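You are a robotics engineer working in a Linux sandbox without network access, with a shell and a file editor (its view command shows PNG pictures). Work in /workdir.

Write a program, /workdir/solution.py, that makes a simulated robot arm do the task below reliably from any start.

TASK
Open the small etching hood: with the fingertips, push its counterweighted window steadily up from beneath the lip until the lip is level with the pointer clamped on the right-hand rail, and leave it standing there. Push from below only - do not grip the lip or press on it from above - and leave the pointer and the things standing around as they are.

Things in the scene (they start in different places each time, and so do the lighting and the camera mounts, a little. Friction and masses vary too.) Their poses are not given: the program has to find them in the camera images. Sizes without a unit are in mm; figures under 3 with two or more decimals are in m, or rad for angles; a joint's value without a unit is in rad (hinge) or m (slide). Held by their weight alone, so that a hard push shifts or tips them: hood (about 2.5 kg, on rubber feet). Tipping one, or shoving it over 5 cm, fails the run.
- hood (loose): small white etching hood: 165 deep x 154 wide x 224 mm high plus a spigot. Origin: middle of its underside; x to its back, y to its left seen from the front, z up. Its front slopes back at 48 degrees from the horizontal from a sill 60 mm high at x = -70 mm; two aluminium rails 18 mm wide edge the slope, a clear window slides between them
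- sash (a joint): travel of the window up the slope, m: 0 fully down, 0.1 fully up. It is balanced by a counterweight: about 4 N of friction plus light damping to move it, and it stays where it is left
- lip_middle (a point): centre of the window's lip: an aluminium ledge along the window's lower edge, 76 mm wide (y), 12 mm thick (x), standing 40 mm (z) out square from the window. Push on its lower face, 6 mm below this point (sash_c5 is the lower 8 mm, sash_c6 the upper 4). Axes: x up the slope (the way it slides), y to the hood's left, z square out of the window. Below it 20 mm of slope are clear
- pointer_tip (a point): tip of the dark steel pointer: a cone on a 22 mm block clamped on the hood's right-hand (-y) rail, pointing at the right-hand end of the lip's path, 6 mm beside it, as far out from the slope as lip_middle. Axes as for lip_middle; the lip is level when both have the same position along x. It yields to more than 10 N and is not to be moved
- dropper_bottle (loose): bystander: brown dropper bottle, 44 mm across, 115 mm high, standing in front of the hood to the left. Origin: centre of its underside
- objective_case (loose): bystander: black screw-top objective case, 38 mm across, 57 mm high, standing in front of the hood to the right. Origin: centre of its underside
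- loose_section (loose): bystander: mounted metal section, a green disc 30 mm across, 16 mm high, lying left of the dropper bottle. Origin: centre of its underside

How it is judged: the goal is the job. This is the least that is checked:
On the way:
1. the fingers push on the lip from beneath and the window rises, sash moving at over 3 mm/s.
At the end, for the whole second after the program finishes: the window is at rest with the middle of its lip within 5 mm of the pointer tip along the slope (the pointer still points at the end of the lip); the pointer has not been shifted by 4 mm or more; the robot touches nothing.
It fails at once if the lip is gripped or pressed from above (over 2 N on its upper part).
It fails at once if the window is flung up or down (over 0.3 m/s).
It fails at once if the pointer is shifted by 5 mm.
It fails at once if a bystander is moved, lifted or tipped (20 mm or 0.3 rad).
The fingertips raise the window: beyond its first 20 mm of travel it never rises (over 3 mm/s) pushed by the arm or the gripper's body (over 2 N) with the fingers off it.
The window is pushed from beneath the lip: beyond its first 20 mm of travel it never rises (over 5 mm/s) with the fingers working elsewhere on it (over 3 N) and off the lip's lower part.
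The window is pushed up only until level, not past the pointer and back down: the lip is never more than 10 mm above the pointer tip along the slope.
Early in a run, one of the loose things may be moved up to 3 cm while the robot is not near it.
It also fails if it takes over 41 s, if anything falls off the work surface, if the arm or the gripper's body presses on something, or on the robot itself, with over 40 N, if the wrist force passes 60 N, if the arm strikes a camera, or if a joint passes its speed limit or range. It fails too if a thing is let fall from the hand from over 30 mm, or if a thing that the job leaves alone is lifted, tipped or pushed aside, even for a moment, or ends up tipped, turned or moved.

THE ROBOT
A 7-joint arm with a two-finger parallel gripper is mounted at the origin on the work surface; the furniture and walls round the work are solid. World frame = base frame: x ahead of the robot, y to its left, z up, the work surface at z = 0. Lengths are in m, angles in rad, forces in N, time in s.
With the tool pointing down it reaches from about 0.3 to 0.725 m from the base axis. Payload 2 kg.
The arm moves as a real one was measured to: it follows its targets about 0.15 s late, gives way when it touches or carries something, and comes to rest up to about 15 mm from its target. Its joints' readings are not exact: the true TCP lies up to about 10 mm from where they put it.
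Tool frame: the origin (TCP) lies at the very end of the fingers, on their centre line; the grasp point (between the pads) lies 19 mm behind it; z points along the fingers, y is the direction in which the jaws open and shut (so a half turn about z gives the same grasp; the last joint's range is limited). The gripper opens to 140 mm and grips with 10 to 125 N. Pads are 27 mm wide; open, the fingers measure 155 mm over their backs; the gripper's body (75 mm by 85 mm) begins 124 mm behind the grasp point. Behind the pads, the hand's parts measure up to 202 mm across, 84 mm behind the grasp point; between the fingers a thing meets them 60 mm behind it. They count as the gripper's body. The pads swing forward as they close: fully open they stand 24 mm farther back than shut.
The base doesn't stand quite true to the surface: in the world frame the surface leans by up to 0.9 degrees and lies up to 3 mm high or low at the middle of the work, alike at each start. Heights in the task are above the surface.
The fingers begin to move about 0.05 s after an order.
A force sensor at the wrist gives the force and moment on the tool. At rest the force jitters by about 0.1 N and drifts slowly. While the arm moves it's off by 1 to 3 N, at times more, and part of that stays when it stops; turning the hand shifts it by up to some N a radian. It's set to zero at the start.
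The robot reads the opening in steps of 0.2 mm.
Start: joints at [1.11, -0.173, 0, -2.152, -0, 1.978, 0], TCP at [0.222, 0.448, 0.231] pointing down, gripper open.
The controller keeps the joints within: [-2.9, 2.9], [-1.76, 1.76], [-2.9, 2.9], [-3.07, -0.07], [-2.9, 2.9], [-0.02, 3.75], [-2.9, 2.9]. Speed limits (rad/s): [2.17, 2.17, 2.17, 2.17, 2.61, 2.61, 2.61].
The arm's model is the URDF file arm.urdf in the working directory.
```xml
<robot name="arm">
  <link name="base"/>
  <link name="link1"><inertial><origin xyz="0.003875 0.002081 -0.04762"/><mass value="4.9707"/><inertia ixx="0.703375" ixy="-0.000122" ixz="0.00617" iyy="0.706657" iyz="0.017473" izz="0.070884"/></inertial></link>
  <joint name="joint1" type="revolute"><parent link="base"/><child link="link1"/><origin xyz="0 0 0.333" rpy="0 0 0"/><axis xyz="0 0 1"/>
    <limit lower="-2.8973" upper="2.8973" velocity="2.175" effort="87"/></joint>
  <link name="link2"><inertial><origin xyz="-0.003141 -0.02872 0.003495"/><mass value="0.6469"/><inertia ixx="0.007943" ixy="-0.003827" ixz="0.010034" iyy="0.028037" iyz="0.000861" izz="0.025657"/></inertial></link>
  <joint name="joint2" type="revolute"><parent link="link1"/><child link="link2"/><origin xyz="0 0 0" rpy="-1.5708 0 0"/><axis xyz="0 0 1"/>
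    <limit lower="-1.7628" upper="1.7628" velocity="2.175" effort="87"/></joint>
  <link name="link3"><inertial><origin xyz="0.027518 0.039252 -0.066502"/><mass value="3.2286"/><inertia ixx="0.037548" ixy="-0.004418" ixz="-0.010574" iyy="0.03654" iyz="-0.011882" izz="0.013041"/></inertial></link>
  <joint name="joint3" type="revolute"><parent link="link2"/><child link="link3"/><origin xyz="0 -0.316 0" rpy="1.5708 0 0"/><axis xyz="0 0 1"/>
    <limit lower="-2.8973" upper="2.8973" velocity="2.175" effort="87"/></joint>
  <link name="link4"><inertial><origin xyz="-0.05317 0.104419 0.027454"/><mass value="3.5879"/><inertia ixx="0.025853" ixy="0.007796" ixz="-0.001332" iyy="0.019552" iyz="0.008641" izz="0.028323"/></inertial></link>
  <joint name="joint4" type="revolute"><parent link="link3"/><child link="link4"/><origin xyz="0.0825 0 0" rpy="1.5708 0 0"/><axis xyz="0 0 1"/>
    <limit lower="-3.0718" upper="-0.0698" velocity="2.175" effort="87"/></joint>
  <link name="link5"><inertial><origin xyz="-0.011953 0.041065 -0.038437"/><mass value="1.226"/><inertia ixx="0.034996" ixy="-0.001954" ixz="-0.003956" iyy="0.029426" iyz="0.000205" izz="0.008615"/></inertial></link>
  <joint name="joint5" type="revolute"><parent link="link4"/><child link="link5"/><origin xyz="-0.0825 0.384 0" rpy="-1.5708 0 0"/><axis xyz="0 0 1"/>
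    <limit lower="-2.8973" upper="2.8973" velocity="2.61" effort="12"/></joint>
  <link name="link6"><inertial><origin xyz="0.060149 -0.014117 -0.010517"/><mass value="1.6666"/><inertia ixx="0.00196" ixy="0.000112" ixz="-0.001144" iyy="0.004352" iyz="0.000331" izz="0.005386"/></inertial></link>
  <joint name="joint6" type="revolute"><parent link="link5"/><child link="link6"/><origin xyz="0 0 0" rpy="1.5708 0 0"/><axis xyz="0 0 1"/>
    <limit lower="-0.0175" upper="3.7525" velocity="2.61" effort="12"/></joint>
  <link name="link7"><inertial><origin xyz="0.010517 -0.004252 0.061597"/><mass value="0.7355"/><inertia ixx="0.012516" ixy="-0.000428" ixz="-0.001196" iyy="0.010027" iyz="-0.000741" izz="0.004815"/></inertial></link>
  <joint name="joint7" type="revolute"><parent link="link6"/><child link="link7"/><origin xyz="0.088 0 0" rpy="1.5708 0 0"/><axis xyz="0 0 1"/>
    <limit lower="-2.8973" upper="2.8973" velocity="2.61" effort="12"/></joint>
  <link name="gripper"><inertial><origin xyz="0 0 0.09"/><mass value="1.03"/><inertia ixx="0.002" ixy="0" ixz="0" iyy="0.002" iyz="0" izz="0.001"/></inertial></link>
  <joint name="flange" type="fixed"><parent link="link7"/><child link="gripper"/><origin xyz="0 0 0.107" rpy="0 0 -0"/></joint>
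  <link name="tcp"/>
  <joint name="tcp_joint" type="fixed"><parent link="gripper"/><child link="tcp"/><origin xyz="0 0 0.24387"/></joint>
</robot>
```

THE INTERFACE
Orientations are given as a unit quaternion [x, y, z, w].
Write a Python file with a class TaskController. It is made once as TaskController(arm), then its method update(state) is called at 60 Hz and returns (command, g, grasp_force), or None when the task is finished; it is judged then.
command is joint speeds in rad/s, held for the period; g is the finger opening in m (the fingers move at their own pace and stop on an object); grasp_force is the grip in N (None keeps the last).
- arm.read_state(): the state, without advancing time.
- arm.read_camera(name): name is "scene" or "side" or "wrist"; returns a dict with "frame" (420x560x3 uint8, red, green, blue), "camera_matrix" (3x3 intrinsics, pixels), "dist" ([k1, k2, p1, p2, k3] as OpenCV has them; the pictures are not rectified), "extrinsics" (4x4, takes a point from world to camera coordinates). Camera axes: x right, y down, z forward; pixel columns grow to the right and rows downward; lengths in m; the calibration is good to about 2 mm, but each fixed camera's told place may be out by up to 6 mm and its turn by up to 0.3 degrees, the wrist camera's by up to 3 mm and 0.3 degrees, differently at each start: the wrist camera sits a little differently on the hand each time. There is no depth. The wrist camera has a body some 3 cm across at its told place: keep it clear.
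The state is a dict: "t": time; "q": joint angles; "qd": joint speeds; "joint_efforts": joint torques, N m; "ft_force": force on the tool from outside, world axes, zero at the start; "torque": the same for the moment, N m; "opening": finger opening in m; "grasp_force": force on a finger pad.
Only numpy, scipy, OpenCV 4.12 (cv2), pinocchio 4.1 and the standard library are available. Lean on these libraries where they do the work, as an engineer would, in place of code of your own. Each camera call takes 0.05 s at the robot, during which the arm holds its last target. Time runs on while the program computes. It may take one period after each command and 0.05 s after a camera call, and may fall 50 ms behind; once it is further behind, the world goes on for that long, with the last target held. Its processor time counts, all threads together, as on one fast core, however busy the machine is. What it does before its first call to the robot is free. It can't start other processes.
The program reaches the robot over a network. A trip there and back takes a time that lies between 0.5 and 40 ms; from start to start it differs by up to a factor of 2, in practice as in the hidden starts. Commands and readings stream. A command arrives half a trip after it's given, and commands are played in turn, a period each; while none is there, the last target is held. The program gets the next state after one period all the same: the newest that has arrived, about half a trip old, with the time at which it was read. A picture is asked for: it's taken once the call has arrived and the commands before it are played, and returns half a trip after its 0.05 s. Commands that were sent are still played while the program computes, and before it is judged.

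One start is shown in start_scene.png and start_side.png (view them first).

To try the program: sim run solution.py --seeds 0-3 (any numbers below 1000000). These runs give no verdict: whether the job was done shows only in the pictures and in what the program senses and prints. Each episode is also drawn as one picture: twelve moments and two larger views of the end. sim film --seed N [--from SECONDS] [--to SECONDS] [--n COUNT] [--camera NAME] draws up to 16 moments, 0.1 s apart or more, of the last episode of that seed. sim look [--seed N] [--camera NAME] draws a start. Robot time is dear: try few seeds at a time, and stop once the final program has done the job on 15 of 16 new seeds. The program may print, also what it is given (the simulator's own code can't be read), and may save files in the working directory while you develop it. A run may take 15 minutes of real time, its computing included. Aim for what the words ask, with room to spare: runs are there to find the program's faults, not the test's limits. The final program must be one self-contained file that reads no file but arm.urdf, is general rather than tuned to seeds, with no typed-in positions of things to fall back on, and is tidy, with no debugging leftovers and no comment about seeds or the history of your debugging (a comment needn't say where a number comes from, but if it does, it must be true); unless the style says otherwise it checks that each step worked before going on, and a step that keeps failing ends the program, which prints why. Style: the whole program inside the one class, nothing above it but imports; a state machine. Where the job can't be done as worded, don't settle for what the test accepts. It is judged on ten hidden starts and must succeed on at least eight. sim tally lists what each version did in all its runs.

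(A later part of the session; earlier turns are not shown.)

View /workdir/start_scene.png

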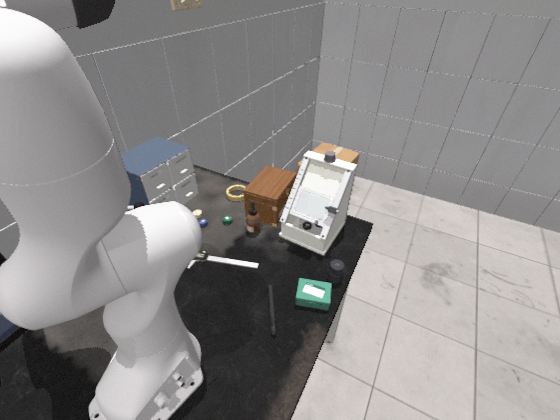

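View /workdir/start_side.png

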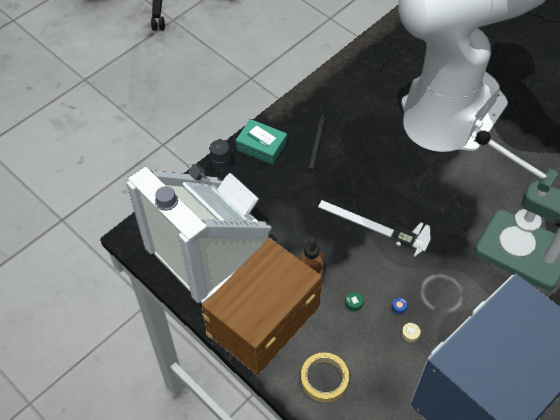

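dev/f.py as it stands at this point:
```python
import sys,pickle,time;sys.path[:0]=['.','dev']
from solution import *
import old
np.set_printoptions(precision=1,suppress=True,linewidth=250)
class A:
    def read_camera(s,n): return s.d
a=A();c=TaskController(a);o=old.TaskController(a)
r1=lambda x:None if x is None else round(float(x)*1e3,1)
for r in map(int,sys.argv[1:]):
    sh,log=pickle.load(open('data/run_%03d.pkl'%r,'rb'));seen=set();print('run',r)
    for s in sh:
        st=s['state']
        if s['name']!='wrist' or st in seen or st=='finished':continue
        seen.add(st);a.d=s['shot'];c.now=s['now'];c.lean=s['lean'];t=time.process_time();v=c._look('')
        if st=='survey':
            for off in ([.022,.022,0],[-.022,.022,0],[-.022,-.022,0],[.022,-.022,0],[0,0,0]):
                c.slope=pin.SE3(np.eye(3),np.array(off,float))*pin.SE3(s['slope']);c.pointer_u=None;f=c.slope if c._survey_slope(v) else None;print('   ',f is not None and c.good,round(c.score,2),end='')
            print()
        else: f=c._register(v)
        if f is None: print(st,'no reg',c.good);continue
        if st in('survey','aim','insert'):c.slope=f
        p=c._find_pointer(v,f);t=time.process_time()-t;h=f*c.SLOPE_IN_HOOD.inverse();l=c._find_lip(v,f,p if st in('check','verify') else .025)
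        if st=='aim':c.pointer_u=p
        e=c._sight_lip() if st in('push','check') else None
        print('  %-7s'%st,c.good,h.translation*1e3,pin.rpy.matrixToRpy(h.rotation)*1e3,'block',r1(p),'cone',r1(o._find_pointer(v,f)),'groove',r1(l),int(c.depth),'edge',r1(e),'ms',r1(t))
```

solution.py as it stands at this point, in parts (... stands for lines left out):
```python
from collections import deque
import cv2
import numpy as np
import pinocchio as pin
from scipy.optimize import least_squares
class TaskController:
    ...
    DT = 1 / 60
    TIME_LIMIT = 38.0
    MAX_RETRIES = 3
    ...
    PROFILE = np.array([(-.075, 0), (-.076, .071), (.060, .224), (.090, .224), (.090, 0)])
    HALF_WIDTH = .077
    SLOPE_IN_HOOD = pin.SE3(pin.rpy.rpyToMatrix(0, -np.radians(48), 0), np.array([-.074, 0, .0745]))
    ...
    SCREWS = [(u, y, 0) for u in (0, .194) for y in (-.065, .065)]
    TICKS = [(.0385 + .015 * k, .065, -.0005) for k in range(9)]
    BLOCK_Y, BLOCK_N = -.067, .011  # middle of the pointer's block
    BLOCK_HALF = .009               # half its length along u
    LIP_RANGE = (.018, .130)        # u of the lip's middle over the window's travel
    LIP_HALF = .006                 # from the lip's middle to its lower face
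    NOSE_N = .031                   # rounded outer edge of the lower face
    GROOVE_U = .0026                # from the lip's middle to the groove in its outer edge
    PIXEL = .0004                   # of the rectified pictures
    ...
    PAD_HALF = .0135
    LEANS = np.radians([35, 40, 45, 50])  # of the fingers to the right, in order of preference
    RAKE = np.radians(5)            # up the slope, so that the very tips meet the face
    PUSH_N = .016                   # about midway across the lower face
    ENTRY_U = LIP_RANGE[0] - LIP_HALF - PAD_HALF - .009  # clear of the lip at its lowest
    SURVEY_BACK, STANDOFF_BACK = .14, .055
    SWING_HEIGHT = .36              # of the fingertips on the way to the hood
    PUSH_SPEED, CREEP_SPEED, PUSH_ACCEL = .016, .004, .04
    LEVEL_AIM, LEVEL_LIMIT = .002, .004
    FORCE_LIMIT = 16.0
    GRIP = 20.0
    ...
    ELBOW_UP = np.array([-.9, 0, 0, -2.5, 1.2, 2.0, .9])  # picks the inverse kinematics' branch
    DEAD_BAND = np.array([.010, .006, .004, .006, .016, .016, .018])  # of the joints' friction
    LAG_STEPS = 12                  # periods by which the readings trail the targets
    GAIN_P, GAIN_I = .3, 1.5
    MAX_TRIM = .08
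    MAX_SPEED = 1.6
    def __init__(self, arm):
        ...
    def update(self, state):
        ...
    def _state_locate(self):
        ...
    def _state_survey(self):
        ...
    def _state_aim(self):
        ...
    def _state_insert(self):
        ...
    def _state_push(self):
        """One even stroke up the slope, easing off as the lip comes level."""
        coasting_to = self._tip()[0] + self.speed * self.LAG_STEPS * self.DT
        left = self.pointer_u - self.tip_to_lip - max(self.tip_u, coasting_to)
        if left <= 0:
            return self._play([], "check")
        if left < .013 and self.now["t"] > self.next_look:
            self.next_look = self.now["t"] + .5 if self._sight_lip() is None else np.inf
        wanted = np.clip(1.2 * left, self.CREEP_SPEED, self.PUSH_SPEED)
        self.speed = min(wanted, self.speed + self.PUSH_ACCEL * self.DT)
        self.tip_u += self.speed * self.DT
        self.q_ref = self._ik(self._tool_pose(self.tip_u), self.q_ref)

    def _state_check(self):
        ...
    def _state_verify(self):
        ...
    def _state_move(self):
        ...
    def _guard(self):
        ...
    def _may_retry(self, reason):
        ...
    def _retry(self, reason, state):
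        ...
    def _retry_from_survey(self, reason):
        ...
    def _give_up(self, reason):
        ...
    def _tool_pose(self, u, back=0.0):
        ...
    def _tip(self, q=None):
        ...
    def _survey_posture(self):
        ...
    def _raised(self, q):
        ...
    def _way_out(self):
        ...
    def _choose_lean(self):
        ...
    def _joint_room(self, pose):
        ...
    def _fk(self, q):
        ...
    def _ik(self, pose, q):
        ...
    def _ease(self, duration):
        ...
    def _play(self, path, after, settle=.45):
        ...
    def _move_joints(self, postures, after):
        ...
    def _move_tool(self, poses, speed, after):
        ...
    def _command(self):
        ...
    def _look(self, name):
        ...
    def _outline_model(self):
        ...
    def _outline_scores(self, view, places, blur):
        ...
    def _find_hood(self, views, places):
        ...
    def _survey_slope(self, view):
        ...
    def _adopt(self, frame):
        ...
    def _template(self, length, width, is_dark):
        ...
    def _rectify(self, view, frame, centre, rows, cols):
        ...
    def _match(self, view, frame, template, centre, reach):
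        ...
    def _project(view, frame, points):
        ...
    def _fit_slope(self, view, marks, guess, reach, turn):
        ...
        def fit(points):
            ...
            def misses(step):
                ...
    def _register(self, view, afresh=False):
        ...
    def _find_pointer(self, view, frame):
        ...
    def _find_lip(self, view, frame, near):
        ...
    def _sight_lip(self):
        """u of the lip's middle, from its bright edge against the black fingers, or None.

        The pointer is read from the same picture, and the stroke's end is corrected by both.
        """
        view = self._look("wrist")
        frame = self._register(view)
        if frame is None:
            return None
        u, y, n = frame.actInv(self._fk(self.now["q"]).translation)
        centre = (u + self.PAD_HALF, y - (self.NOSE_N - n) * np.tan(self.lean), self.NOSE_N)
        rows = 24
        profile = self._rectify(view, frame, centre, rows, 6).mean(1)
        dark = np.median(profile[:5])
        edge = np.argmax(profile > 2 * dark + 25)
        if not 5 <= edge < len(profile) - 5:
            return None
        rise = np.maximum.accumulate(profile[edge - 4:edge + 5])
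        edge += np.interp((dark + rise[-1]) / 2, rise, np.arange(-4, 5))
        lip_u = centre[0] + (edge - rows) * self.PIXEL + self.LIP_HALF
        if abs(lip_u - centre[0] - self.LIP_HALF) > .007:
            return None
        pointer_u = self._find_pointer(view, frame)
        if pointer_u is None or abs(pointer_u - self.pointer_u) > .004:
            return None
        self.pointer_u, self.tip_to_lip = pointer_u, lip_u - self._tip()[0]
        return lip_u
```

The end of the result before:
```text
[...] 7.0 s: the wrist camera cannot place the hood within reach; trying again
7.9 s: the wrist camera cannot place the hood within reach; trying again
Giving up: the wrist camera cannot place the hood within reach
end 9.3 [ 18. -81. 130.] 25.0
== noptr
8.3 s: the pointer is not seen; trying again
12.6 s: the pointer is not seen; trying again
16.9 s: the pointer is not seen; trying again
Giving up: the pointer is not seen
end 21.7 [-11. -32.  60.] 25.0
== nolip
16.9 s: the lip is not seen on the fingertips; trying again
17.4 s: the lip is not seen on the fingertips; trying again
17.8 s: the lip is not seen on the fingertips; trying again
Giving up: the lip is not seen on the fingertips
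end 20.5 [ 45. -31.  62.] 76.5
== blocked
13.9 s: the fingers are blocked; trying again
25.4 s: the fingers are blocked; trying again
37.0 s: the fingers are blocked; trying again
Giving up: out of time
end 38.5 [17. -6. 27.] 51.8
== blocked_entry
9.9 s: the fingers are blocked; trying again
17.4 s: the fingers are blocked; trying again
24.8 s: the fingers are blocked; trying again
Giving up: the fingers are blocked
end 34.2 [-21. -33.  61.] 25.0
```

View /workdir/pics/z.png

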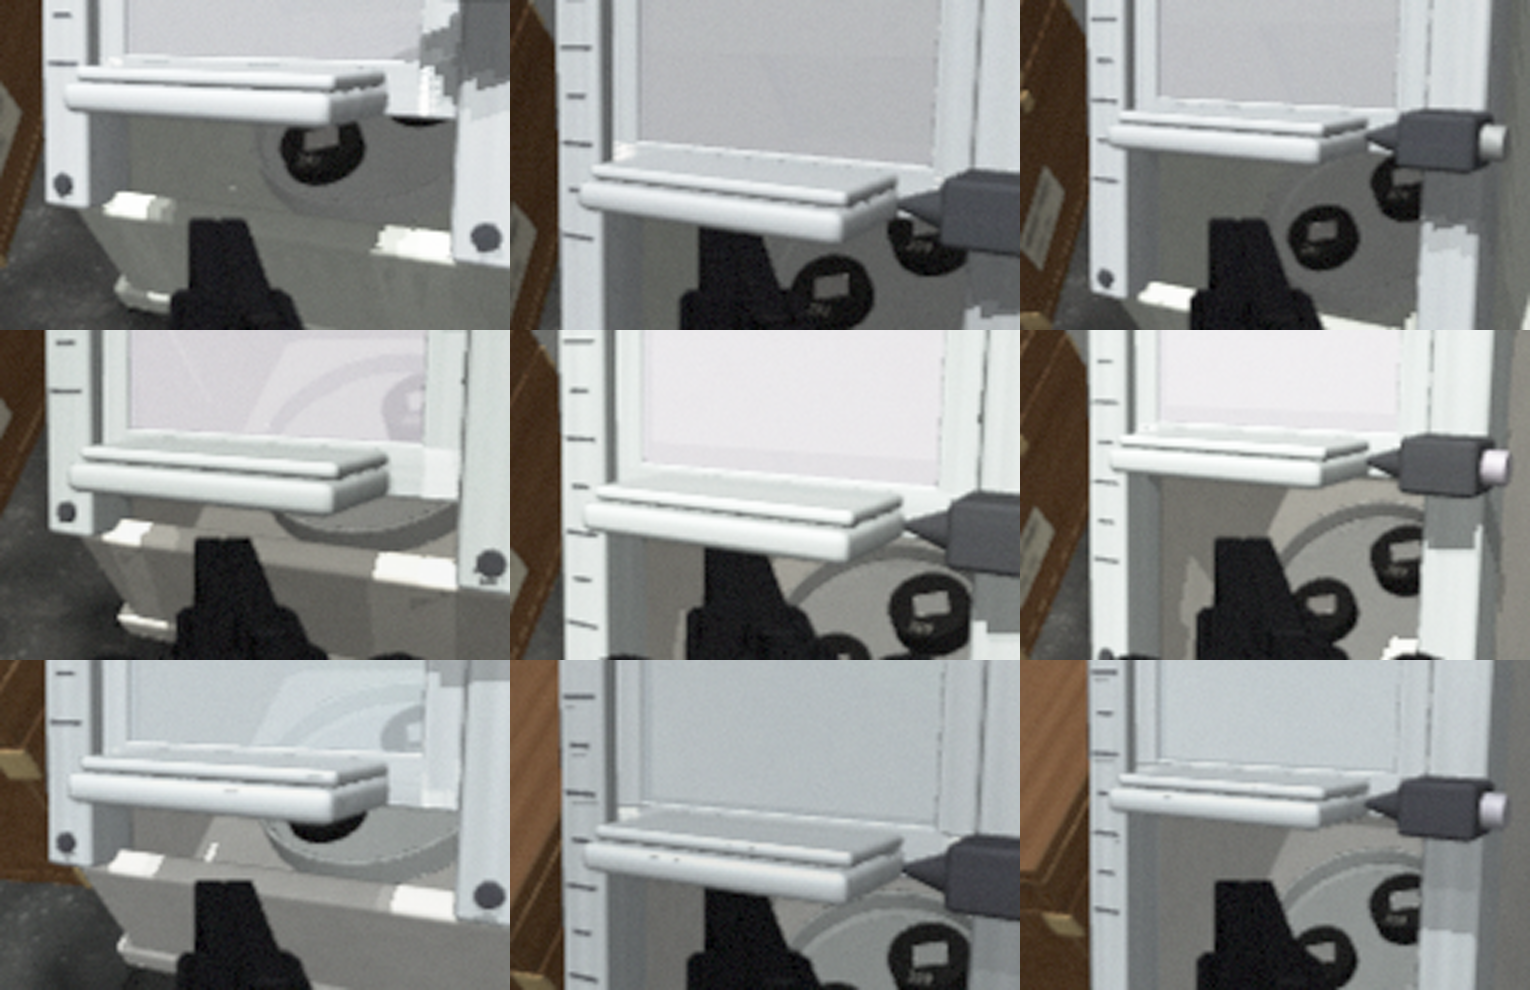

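```bash
cd /workdir; sed -i 's/if left < .013 and/if left < .009 and/' solution.py; sim run solution.py --seeds 100-107
```

```text
seed 100: ran (24.87 s, 0.69 s of it while the program computed)
  peaks (forces smoothed over 0.04 s; joint_speed as a share of its limit): {'wrist_N': 6.46, 'joint_speed': 0.55}
  printed:
    Done: the lip stands +0.3 mm from the pointer along the slope
seed 101: ran (22.8 s, 0.63 s of it while the program computed)
  peaks (forces smoothed over 0.04 s; joint_speed as a share of its limit): {'wrist_N': 6.04, 'joint_speed': 0.55}
  printed:
    Done: the lip stands +0.0 mm from the pointer along the slope
seed 102: ran (24.48 s, 0.72 s of it while the program computed)
  peaks (forces smoothed over 0.04 s; joint_speed as a share of its limit): {'wrist_N': 5.96, 'joint_speed': 0.55}
  printed:
    Done: the lip stands +0.3 mm from the pointer along the slope
seed 103: ran (21.7 s, 0.65 s of it while the program computed)
  peaks (forces smoothed over 0.04 s; joint_speed as a share of its limit): {'wrist_N': 5.66, 'joint_speed': 0.55}
  printed:
    Done: the lip stands -1.0 mm from the pointer along the slope
seed 104: ran (23.17 s, 0.57 s of it while the program computed)
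  peaks (forces smoothed over 0.04 s; joint_speed as a share of its limit): {'wrist_N': 6.01, 'joint_speed': 0.55}
  printed:
    Done: the lip stands +0.1 mm from the pointer along the slope
seed 105: ran (23.55 s, 0.57 s of it while the program computed)
  peaks (forces smoothed over 0.04 s; joint_speed as a share of its limit): {'wrist_N': 6.08, 'joint_speed': 0.55}
  printed:
    Done: the lip stands +0.1 mm from the pointer along the slope
seed 106: ran (21.86 s, 0.87 s of it while the program computed)
  peaks (forces smoothed over 0.04 s; joint_speed as a share of its limit): {'wrist_N': 5.71, 'joint_speed': 0.55}
  printed:
    16.7 s: the lip is not seen on the fingertips; trying again
    17.2 s: the lip is not seen on the fingertips; trying again
    17.7 s: the lip is not seen on the fingertips; trying again
    Giving up: the lip is not seen on the fingertips
seed 107: ran (21.97 s, 0.71 s of it while the program computed)
  peaks (forces smoothed over 0.04 s; joint_speed as a share of its limit): {'wrist_N': 5.23, 'joint_speed': 0.55}
  printed:
    Done: the lip stands -0.1 mm from the pointer along the slope
seed 100 drawn, picture: /workdir/pics/film_25_100.png
seed 101 drawn, picture: /workdir/pics/film_25_101.png
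seed 102 drawn, picture: /workdir/pics/film_25_102.png
seed 103 drawn, picture: /workdir/pics/film_25_103.png
seed 104 drawn, picture: /workdir/pics/film_25_104.png
seed 105 drawn, picture: /workdir/pics/film_25_105.png
seed 106 drawn, picture: /workdir/pics/film_25_106.png
seed 107 drawn, picture: /workdir/pics/film_25_107.png
8 run
```

```bash
cd /workdir; cat solution.py dev/wrap.py > dev/logged.py; sim run dev/logged.py --seeds 106; cat > dev/j.py <<'E'
import sys,pickle;sys.path.insert(0,'.')
from solution import *
np.set_printoptions(precision=0,suppress=True,linewidth=250)
class A:
    def read_camera(s,n): return s.d
a=A();c=TaskController(a);ims=[]
sh,log=pickle.load(open('data/run_008.pkl','rb'));seen=set()
for s in sh:
    if s['name']!='wrist' or s['state'] in seen or s['state']=='survey':continue
    seen.add(s['state']);a.d=s['shot'];c.slope=pin.SE3(s['slope']);c.now=s['now'];v=c._look('');f=c._register(v);print(s['state'],f is not None)
    ims.append(cv2.resize(s['shot']['frame'][:300,220:420],None,fx=2.2,fy=2.2,interpolation=cv2.INTER_CUBIC))
    if f is None: continue
    p=c._find_pointer(v,f);print(' ptr',p);c.pointer_u=c.pointer_u or p
    u,y,n=f.actInv(c._fk(c.now['q']).translation);print(u,y,n,c._rectify(v,f,(u+.0135,y-(.031-n)*np.tan(s['lean']),.031),24,6).mean(1))
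cv2.imwrite('pics/z.png',np.hstack(ims[:4])[...,::-1])
E
python3 dev/j.py
```

View /workdir/pics/z.png

```text
seed 106: ran (21.65 s, 0.56 s of it while the program computed)
  peaks (forces smoothed over 0.04 s; joint_speed as a share of its limit): {'wrist_N': 5.74, 'joint_speed': 0.55}
  printed:
      t 14.0 push lip None ptr 53.1 tip_to_lip 23.5
      t 14.5 push lip None ptr 53.1 tip_to_lip 23.5
      t 15.0 push lip None ptr 53.1 tip_to_lip 23.5
      t 15.6 push lip None ptr 53.1 tip_to_lip 23.5
      t 16.4 check lip None ptr 53.1 tip_to_lip 23.5
    16.4 s: the lip is not seen on the fingertips; trying again
      t 16.9 check lip None ptr 53.1 tip_to_lip 23.5
    16.9 s: the lip is not seen on the fingertips; trying again
      t 17.4 check lip None ptr 53.1 tip_to_lip 23.5
    17.4 s: the lip is not seen on the fingertips; trying again
      t 18.0 check lip None ptr 53.1 tip_to_lip 23.5
    Giving up: the lip is not seen on the fingertips
      hood [ 0.518 -0.111  0.007] [-0.003 -0.006 -0.107] lean 35
seed 106 drawn, picture: /workdir/pics/film_26_106.png
1 run
aim True
 ptr 0.053113946464443854
-0.012897185353021201 -0.03236242668212535 0.06019341613607061 [ 61.  71.  83.  99. 112. 117. 117. 117. 117. 116. 116. 116. 116. 116. 116. 116. 117. 119. 122. 129. 138. 146. 153. 159. 162. 165. 164. 162. 161. 161. 162. 163. 163. 162. 161. 157. 152. 150. 150. 150. 151. 151. 151. 152. 152. 152. 152. 152. 152.]
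insert True
 ptr 0.05292944553249743
-0.012513929241757217 -0.00045832451824224905 0.01597141667119579 [ 68.  67.  67.  67.  67.  66.  66.  66.  67.  66.  66.  65.  64.  64.  65.  65.  65.  64.  63.  61.  61.  60.  61.  61.  61.  60.  60.  64.  71.  94. 140. 182. 218. 233. 233. 232. 231. 225. 211. 179. 154. 149. 149. 149. 149. 149. 150. 151. 151.]
push True
 ptr 0.052849138134173135
0.014396060108105206 0.0002565168169154806 0.015672163302464567 [ 81.  82.  82.  82.  81.  80.  81.  81.  81.  81.  81.  80.  79.  79.  78.  77.  77.  77.  77.  77.  76.  77.  82.  92. 105. 119. 127. 131. 135. 138. 140. 142. 144. 145. 146. 147. 150. 153. 156. 158. 158. 156. 153. 147. 142. 135. 128. 128. 132.]
check True
 ptr 0.05302468609677676
0.028840620048206998 0.0002552684853625413 0.015656415069254664 [ 79.  79.  78.  78.  78.  77.  76.  77.  77.  77.  77.  77.  76.  75.  75.  75.  75.  74.  74.  73.  72.  73.  78.  89. 104. 118. 125. 129. 133. 136. 138. 140. 141. 142. 143. 145. 148. 151. 154. 156. 157. 154. 150. 144. 138. 133. 128. 127. 132.]
finished True
 ptr 0.053016931609760024
0.019922657861740568 -0.030082905292300278 0.061776451242116476 [ 77.  93. 111. 131. 143. 144. 143. 143. 142. 141. 141. 142. 141. 141. 140. 140. 139. 139. 139. 140. 140. 140. 140. 140. 141. 141. 141. 141. 141. 141. 141. 140. 139. 140. 140. 140. 141. 141. 141. 141. 142. 142. 142. 141. 140. 138. 133. 127. 124.]
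```

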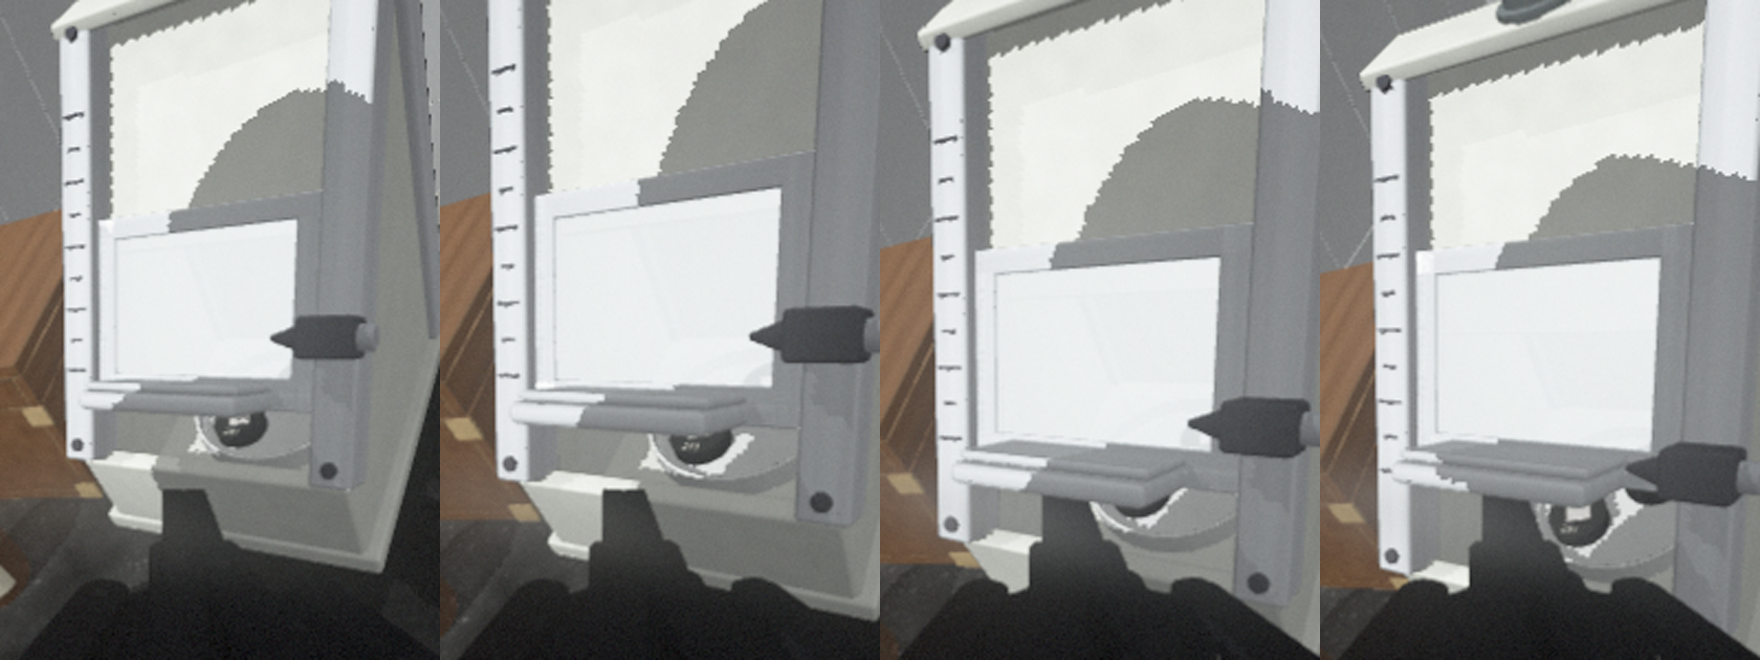

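```bash
cd /workdir; python3 - <<'E'
s=open('solution.py').read()
i=s.index("        dark = np.median(profile[:5])");j=s.index("        lip_u = centre[0]")
s=s[:i]+'''        steps = 5 + np.flatnonzero(profile[5:-4] - profile[:-9] > 16)
        if not len(steps):
            return None
        around = steps[0] + np.arange(-5, 5)
        rise = np.maximum.accumulate(profile[around])
        edge = np.interp((rise[0] + rise[-1]) / 2, rise, around)
'''+s[j:]
s=s.replace("from its bright edge against the black fingers","from its edge against the black fingers")
open('solution.py','w').write(s)
E
cat > dev/f.py <<'E'
import sys,pickle,time;sys.path[:0]=['.','dev']
from solution import *
class A:
    def read_camera(s,n):
        d=dict(s.d);f=d['frame'].astype(float);Y,X=np.mgrid[:420,:560]
        if s.mode==1:f=f*.5
        if s.mode==2:f=f*.55+70*np.exp(-((X-300)**2+(Y-230)**2)/2/90**2)[...,None]
        if s.mode==3:f=f*np.where((X+Y*.3<360),.55,1)[...,None]
        if s.mode==4:f=cv2.GaussianBlur(f*1.25,(0,0),.7)
        if s.mode:f=f+np.random.randn(*f.shape)*3
        d['frame']=np.clip(f,0,255).astype('u1');return d
a=A();c=TaskController(a)
r1=lambda x:None if x is None else round(float(x)*1e3,1)
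for r in range(9):
  sh,log=pickle.load(open('data/run_%03d.pkl'%r,'rb'))
  for a.mode in range(5):
    seen=set();o=[];c.pointer_u=None
    for s in sh:
        st=s['state']
        if s['name']!='wrist' or st in seen or st=='locate':continue
        seen.add(st);a.d=s['shot'];c.now=s['now'];c.lean=s['lean'];v=c._look('')
        if st=='survey':c.slope=pin.SE3(s['slope']);o+=[c._survey_slope(v)];continue
        f=c._register(v)
        if f is None:o+=[st+' NOREG'];continue
        if st in('aim','insert'):c.slope=f
        if st=='aim':c.pointer_u=c._find_pointer(v,f);o+=['ptr',r1(c.pointer_u)]
        if st in('push','check'):e=c._sight_lip();o+=[st,r1(e),r1(c.pointer_u)]
        if st=='finished':o+=['end',r1(c._find_lip(v,f,e or c.pointer_u)),r1(c._find_pointer(v,f))]
    print(r,a.mode,*o)
E
OMP_NUM_THREADS=1 python3 dev/f.py
```

```text
0 0 True ptr 96.9 push 76.4 96.9 check 96.8 97.1 end 97.2 97.0
0 1 True ptr 96.9 push 76.3 96.8 check 96.6 96.9 end 97.0 96.9
0 2 True ptr 97.0 push 76.5 96.9 check 96.9 97.1 end 97.3 97.0
0 3 True ptr 96.9 push 76.3 96.8 check 96.7 96.9 end 97.1 97.0
0 4 True ptr 96.5 push 76.3 96.9 check 96.7 97.1 end 97.1 96.9
1 0 True ptr 84.4 push 63.9 84.6 check 80.4 84.7 end 80.4 84.7
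1 1 True ptr 84.4 push 64.2 84.8 check 80.6 84.8 end 80.2 84.6
1 2 True ptr 84.5 push 63.9 84.6 check 80.5 84.7 end 80.1 84.6
1 3 True ptr 84.5 push 63.9 84.6 check 80.5 84.8 end 80.5 84.7
1 4 True ptr 84.2 push 63.7 84.6 check 80.2 84.7 end 80.2 84.4
2 0 True ptr 50.1 push 27.0 49.9 check 48.6 50.3 end 48.6 50.2
2 1 True ptr 50.2 push 27.1 50.1 check 48.9 50.5 end 48.9 50.3
2 2 True ptr 50.2 push 27.2 50.1 check 48.9 50.5 end 48.9 50.3
2 3 True ptr 50.1 push 27.0 50.0 check 48.7 50.4 end 48.7 50.3
2 4 True ptr 49.9 push 26.8 49.8 check 48.5 50.1 end 48.9 50.1
3 0 True ptr 93.6 push 73.1 93.7 check 92.4 93.8 end 92.4 93.9
3 1 True ptr 93.6 push 73.2 93.8 check 92.5 93.8 end 92.1 93.7
3 2 True ptr 93.6 push 73.3 93.9 check 92.5 93.9 end 92.1 93.7
3 3 True ptr 93.6 push 73.1 93.7 check 92.5 93.9 end 92.1 93.8
3 4 True ptr 93.4 push 73.0 93.7 check 92.4 94.0 end 92.4 93.6
4 0 True ptr 71.6 push 46.5 71.3 check 69.1 71.5 end 69.5 71.7
4 1 True ptr 71.9 push 46.7 71.5 check 69.4 71.8 end 69.4 71.7
4 2 True ptr 71.7 push 46.4 71.2 check 69.3 71.6 end 69.3 71.4
4 3 True ptr 71.8 push 46.6 71.4 check 69.2 71.6 end 69.2 71.6
4 4 True ptr 71.7 push 46.3 71.2 check 69.1 71.5 end 69.1 71.5
5 0 True ptr 63.5 push 38.0 62.7 check 62.3 63.5 end 62.7 63.6
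5 1 True ptr 63.4 push 38.2 62.7 check 62.3 63.5 end 62.3 63.4
5 2 True ptr 63.5 push 38.1 62.6 check 62.5 63.5 end 62.5 63.5
5 3 True ptr 63.4 push 38.3 62.8 check 62.2 63.5 end 62.2 63.4
5 4 True ptr 63.3 push 38.0 62.6 check 62.3 63.6 end 62.7 63.6
6 0 True ptr 84.4 push 65.7 84.6 check 84.1 84.7 end 84.1 84.6
6 1 True ptr 84.4 push 65.6 84.6 check 84.2 84.7 end 84.2 84.5
6 2 True ptr 84.4 push 65.7 84.5 check 83.9 84.5 end 83.9 84.5
6 3 True ptr 84.3 push 65.7 84.6 check 84.1 84.8 end 84.1 84.6
6 4 True ptr 84.4 push 65.4 84.5 check 83.8 84.6 end 84.2 84.4
7 0 True ptr 88.7 push 67.2 89.0 check 88.8 89.2 end 89.2 89.1
7 1 True ptr 88.8 push 67.4 89.1 check 88.8 89.2 end 89.2 89.1
7 2 True ptr 88.9 push 67.3 89.0 check 88.8 89.1 end 89.2 89.0
7 3 True ptr 88.8 push 67.2 89.1 check 88.7 89.1 end 89.1 89.1
7 4 True ptr 88.9 push 67.3 89.2 check 88.8 89.2 end 89.2 89.3
8 0 True ptr 53.1 push 33.9 52.8 check 48.3 53.0 end 49.1 53.0
8 1 True ptr 52.9 push 33.8 52.7 check 48.4 53.0 end 49.2 53.0
8 2 True ptr 53.0 push 33.7 52.7 check 48.3 53.0 end 49.1 53.0
8 3 True ptr 53.1 push 33.8 52.8 check 48.3 53.0 end 49.1 53.0
8 4 True ptr 53.0 push 33.9 52.8 check 48.4 53.2 end 49.2 52.8
```

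```bash
cd /workdir; sim run solution.py --seeds 200-215 | grep -v "printed:" | sed 's/peaks (.*limit)://'
```

```text
seed 200: ran (20.96 s, 0.63 s of it while the program computed)
   {'wrist_N': 5.84, 'joint_speed': 0.55}
    Done: the lip stands -0.8 mm from the pointer along the slope
seed 201: ran (23.97 s, 0.73 s of it while the program computed)
   {'wrist_N': 5.87, 'joint_speed': 0.55}
    Done: the lip stands +0.2 mm from the pointer along the slope
seed 202: ran (21.45 s, 0.63 s of it while the program computed)
   {'wrist_N': 5.71, 'joint_speed': 0.55}
    Done: the lip stands -0.7 mm from the pointer along the slope
seed 203: ran (23.82 s, 0.72 s of it while the program computed)
   {'wrist_N': 5.95, 'joint_speed': 0.55}
    Done: the lip stands -0.0 mm from the pointer along the slope
seed 204: ran (22.63 s, 0.52 s of it while the program computed)
   {'wrist_N': 6.15, 'joint_speed': 0.55}
    Done: the lip stands -0.6 mm from the pointer along the slope
seed 205: ran (21.35 s, 0.54 s of it while the program computed)
   {'wrist_N': 5.09, 'joint_speed': 0.55}
    Done: the lip stands -1.2 mm from the pointer along the slope
seed 206: ran (23.01 s, 0.61 s of it while the program computed)
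   {'wrist_N': 6.29, 'joint_speed': 0.55}
    Done: the lip stands -0.4 mm from the pointer along the slope
seed 207: ran (21.83 s, 0.49 s of it while the program computed)
   {'wrist_N': 5.8, 'joint_speed': 0.55}
    Done: the lip stands +0.2 mm from the pointer along the slope
seed 208: ran (20.87 s, 0.69 s of it while the program computed)
   {'wrist_N': 6.27, 'joint_speed': 0.55}
    Done: the lip stands -0.6 mm from the pointer along the slope
seed 209: ran (21.38 s, 0.63 s of it while the program computed)
   {'wrist_N': 5.96, 'joint_speed': 0.55}
    Done: the lip stands -0.4 mm from the pointer along the slope
seed 210: ran (24.6 s, 0.58 s of it while the program computed)
   {'wrist_N': 6.2, 'joint_speed': 0.55}
    Done: the lip stands +0.1 mm from the pointer along the slope
seed 211: ran (21.07 s, 0.58 s of it while the program computed)
   {'wrist_N': 4.49, 'joint_speed': 0.55}
    Done: the lip stands -0.1 mm from the pointer along the slope
seed 212: ran (22.21 s, 0.62 s of it while the program computed)
   {'wrist_N': 5.07, 'joint_speed': 0.55}
    Done: the lip stands +0.5 mm from the pointer along the slope
seed 213: ran (22.54 s, 0.57 s of it while the program computed)
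   {'wrist_N': 4.59, 'joint_speed': 0.55}
    Done: the lip stands +0.1 mm from the pointer along the slope
seed 214: ran (22.79 s, 0.57 s of it while the program computed)
   {'wrist_N': 6.24, 'joint_speed': 0.55}
    Done: the lip stands +0.1 mm from the pointer along the slope
seed 215: ran (23.57 s, 0.67 s of it while the program computed)
   {'wrist_N': 5.85, 'joint_speed': 0.55}
    Done: the lip stands +0.2 mm from the pointer along the slope
seed 200 drawn, picture: /workdir/pics/film_42_200.png
seed 201 drawn, picture: /workdir/pics/film_42_201.png
seed 202 drawn, picture: /workdir/pics/film_42_202.png
seed 203 drawn, picture: /workdir/pics/film_42_203.png
seed 204 drawn, picture: /workdir/pics/film_42_204.png
seed 205 drawn, picture: /workdir/pics/film_42_205.png
seed 206 drawn, picture: /workdir/pics/film_42_206.png
seed 207 drawn, picture: /workdir/pics/film_42_207.png
seed 208 drawn, picture: /workdir/pics/film_42_208.png
seed 209 drawn, picture: /workdir/pics/film_42_209.png
seed 210 drawn, picture: /workdir/pics/film_42_210.png
seed 211 drawn, picture: /workdir/pics/film_42_211.png
seed 212 drawn, picture: /workdir/pics/film_42_212.png
seed 213 drawn, picture: /workdir/pics/film_42_213.png
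seed 214 drawn, picture: /workdir/pics/film_42_214.png
seed 215 drawn, picture: /workdir/pics/film_42_215.png
16 run
```

```bash
cd /workdir; python3 - <<'E'
import cv2,numpy as np
F=[cv2.imread('pics/film_42_%d.png'%s) for s in range(200,216)]
a=[cv2.resize(f[850:930,270:440],None,fx=2.5,fy=2.5,interpolation=cv2.INTER_CUBIC) for f in F]
cv2.imwrite('pics/z.png',np.vstack([np.hstack(a[i:i+4]) for i in range(0,16,4)]))
b=[]
for f in F:
    s=f[60:180,95:215];e=f[510:630,995:1115];b.append(cv2.resize(np.hstack([s,e]),None,fx=1.8,fy=1.8,interpolation=cv2.INTER_CUBIC))
cv2.imwrite('pics/z2.png',cv2.convertScaleAbs(np.vstack([np.hstack(b[i:i+4]) for i in range(0,16,4)]),alpha=1.5))
c=[f[735:1065,680:1060] for f in F]
cv2.imwrite('pics/z3.png',cv2.convertScaleAbs(np.vstack([np.hstack(c[i:i+4]) for i in range(0,16,4)]),alpha=1.4))
E
sim tally; grep -n -i -E "seed|debug" solution.py; awk 'length>105' solution.py
```

View /workdir/pics/z.png

View /workdir/pics/z2.png

View /workdir/pics/z3.png

```text
version 1, dev/p0.py: 1 runs, on seeds 0; peak wrist force 0 N, highest fall 0 mm, largest shift of a thing to be left alone 0 mm
version 2, dev/p1.py: 1 runs, on seeds 0; peak wrist force 4 N, highest fall 0 mm, largest shift of a thing to be left alone 0 mm
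version 3, dev/p0.py: 7 runs, on seeds 1-7; peak wrist force 0 N, highest fall 0 mm, largest shift of a thing to be left alone 0 mm
version 4, dev/logged.py: 1 runs, on seeds 1; peak wrist force 6 N, highest fall 0 mm, largest shift of a thing to be left alone 0 mm
version 5, dev/logged.py: 4 runs, on seeds 2-5; peak wrist force 6 N, highest fall 0 mm, largest shift of a thing to be left alone 0 mm
version 6, dev/logged.py: 3 runs, on seeds 5-7; peak wrist force 6 N, highest fall 0 mm, largest shift of a thing to be left alone 0 mm
version 7, solution.py: 8 runs, on seeds 100-107; peak wrist force 6 N, highest fall 0 mm, largest shift of a thing to be left alone 0 mm
version 8, dev/logged.py: 1 runs, on seeds 106; peak wrist force 6 N, highest fall 0 mm, largest shift of a thing to be left alone 0 mm
version 9, solution.py as it stands: 16 runs, on seeds 200-215; peak wrist force 6 N, highest fall 0 mm, largest shift of a thing to be left alone 0 mm
```

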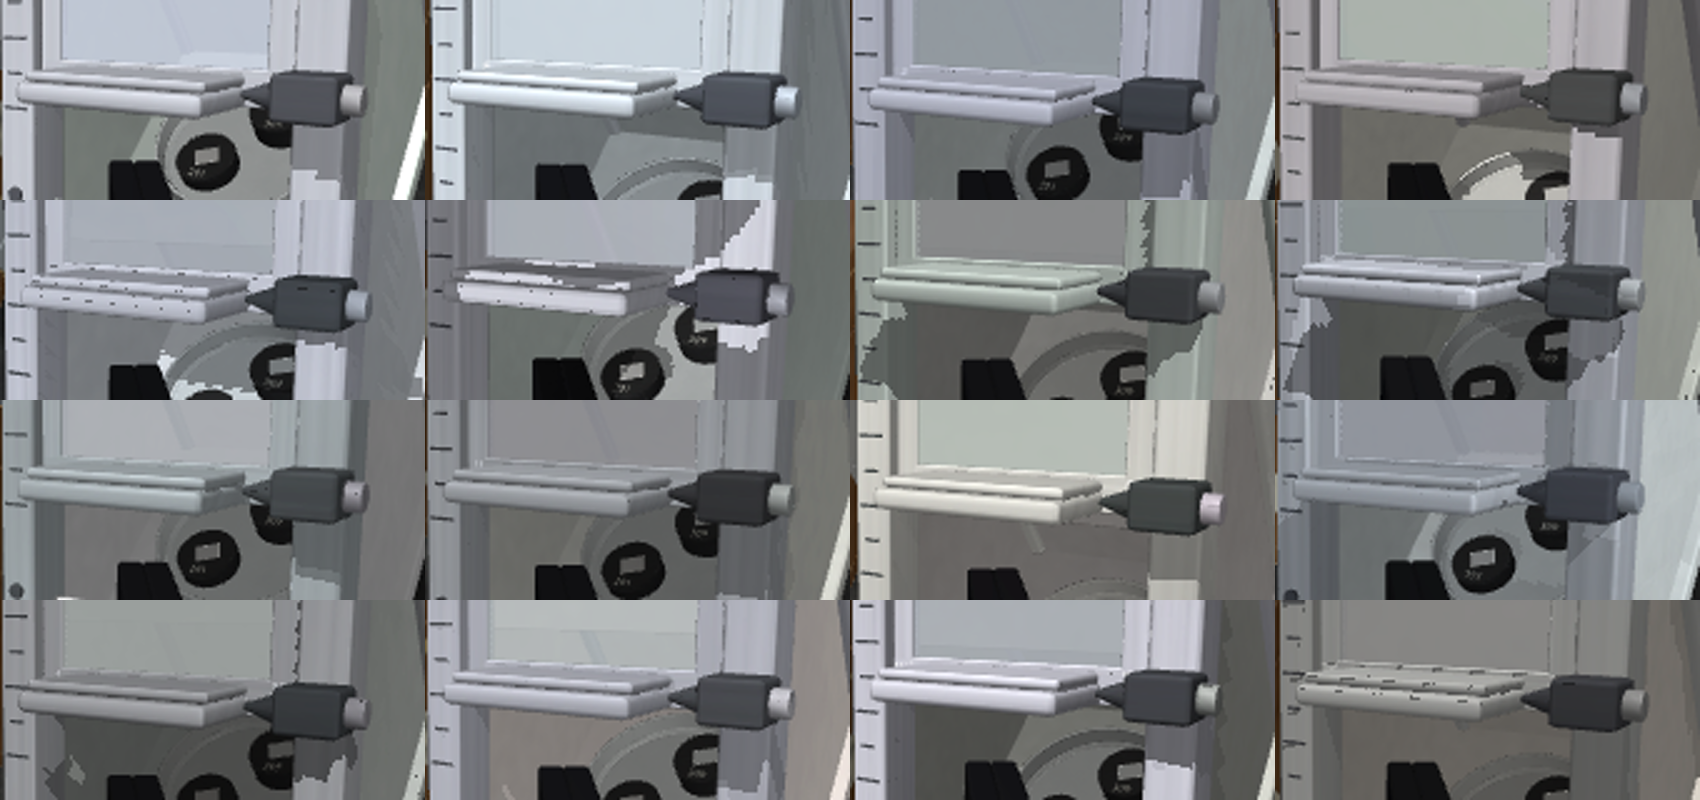

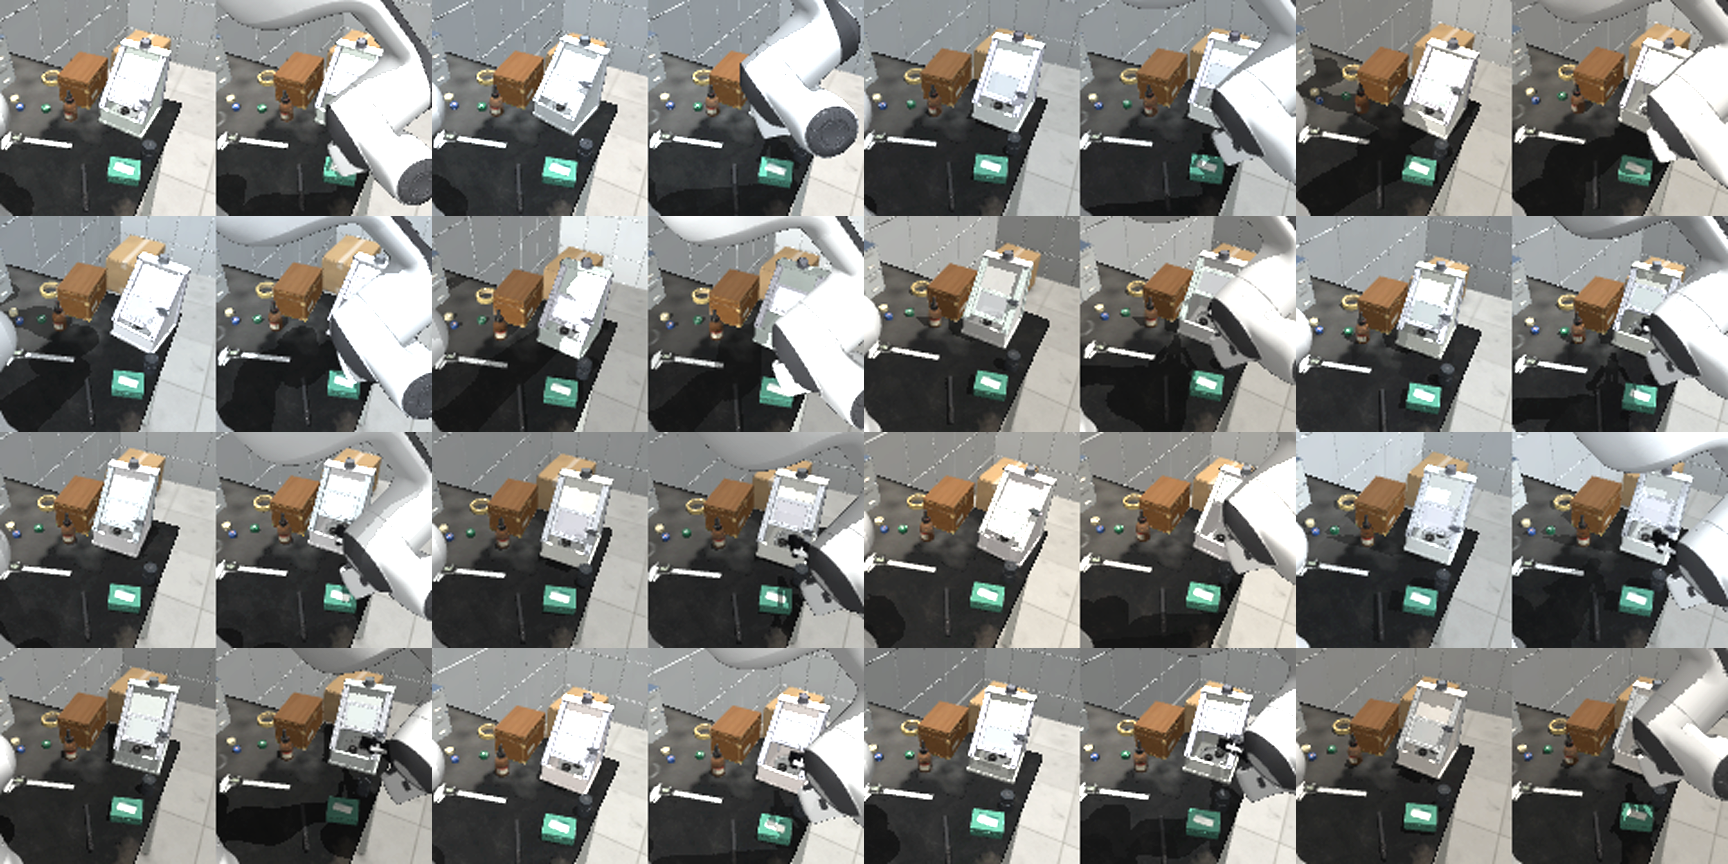

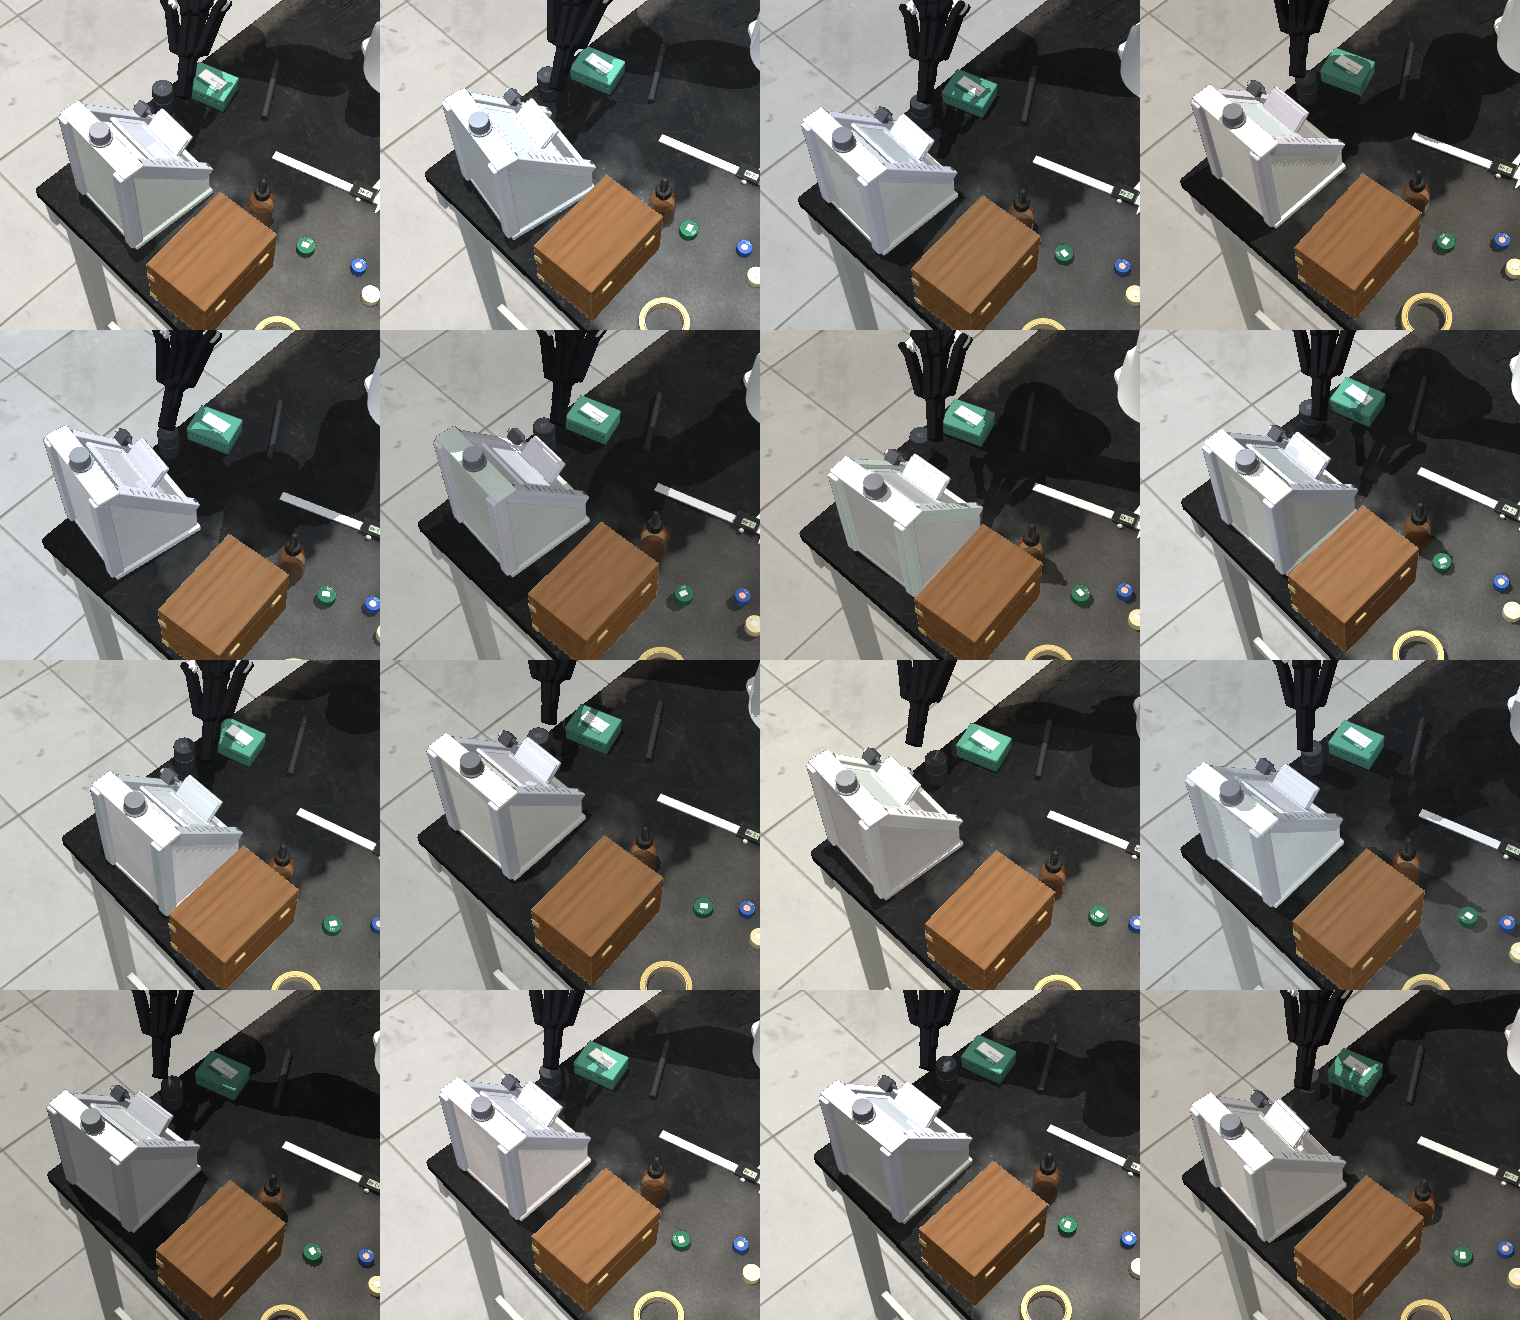

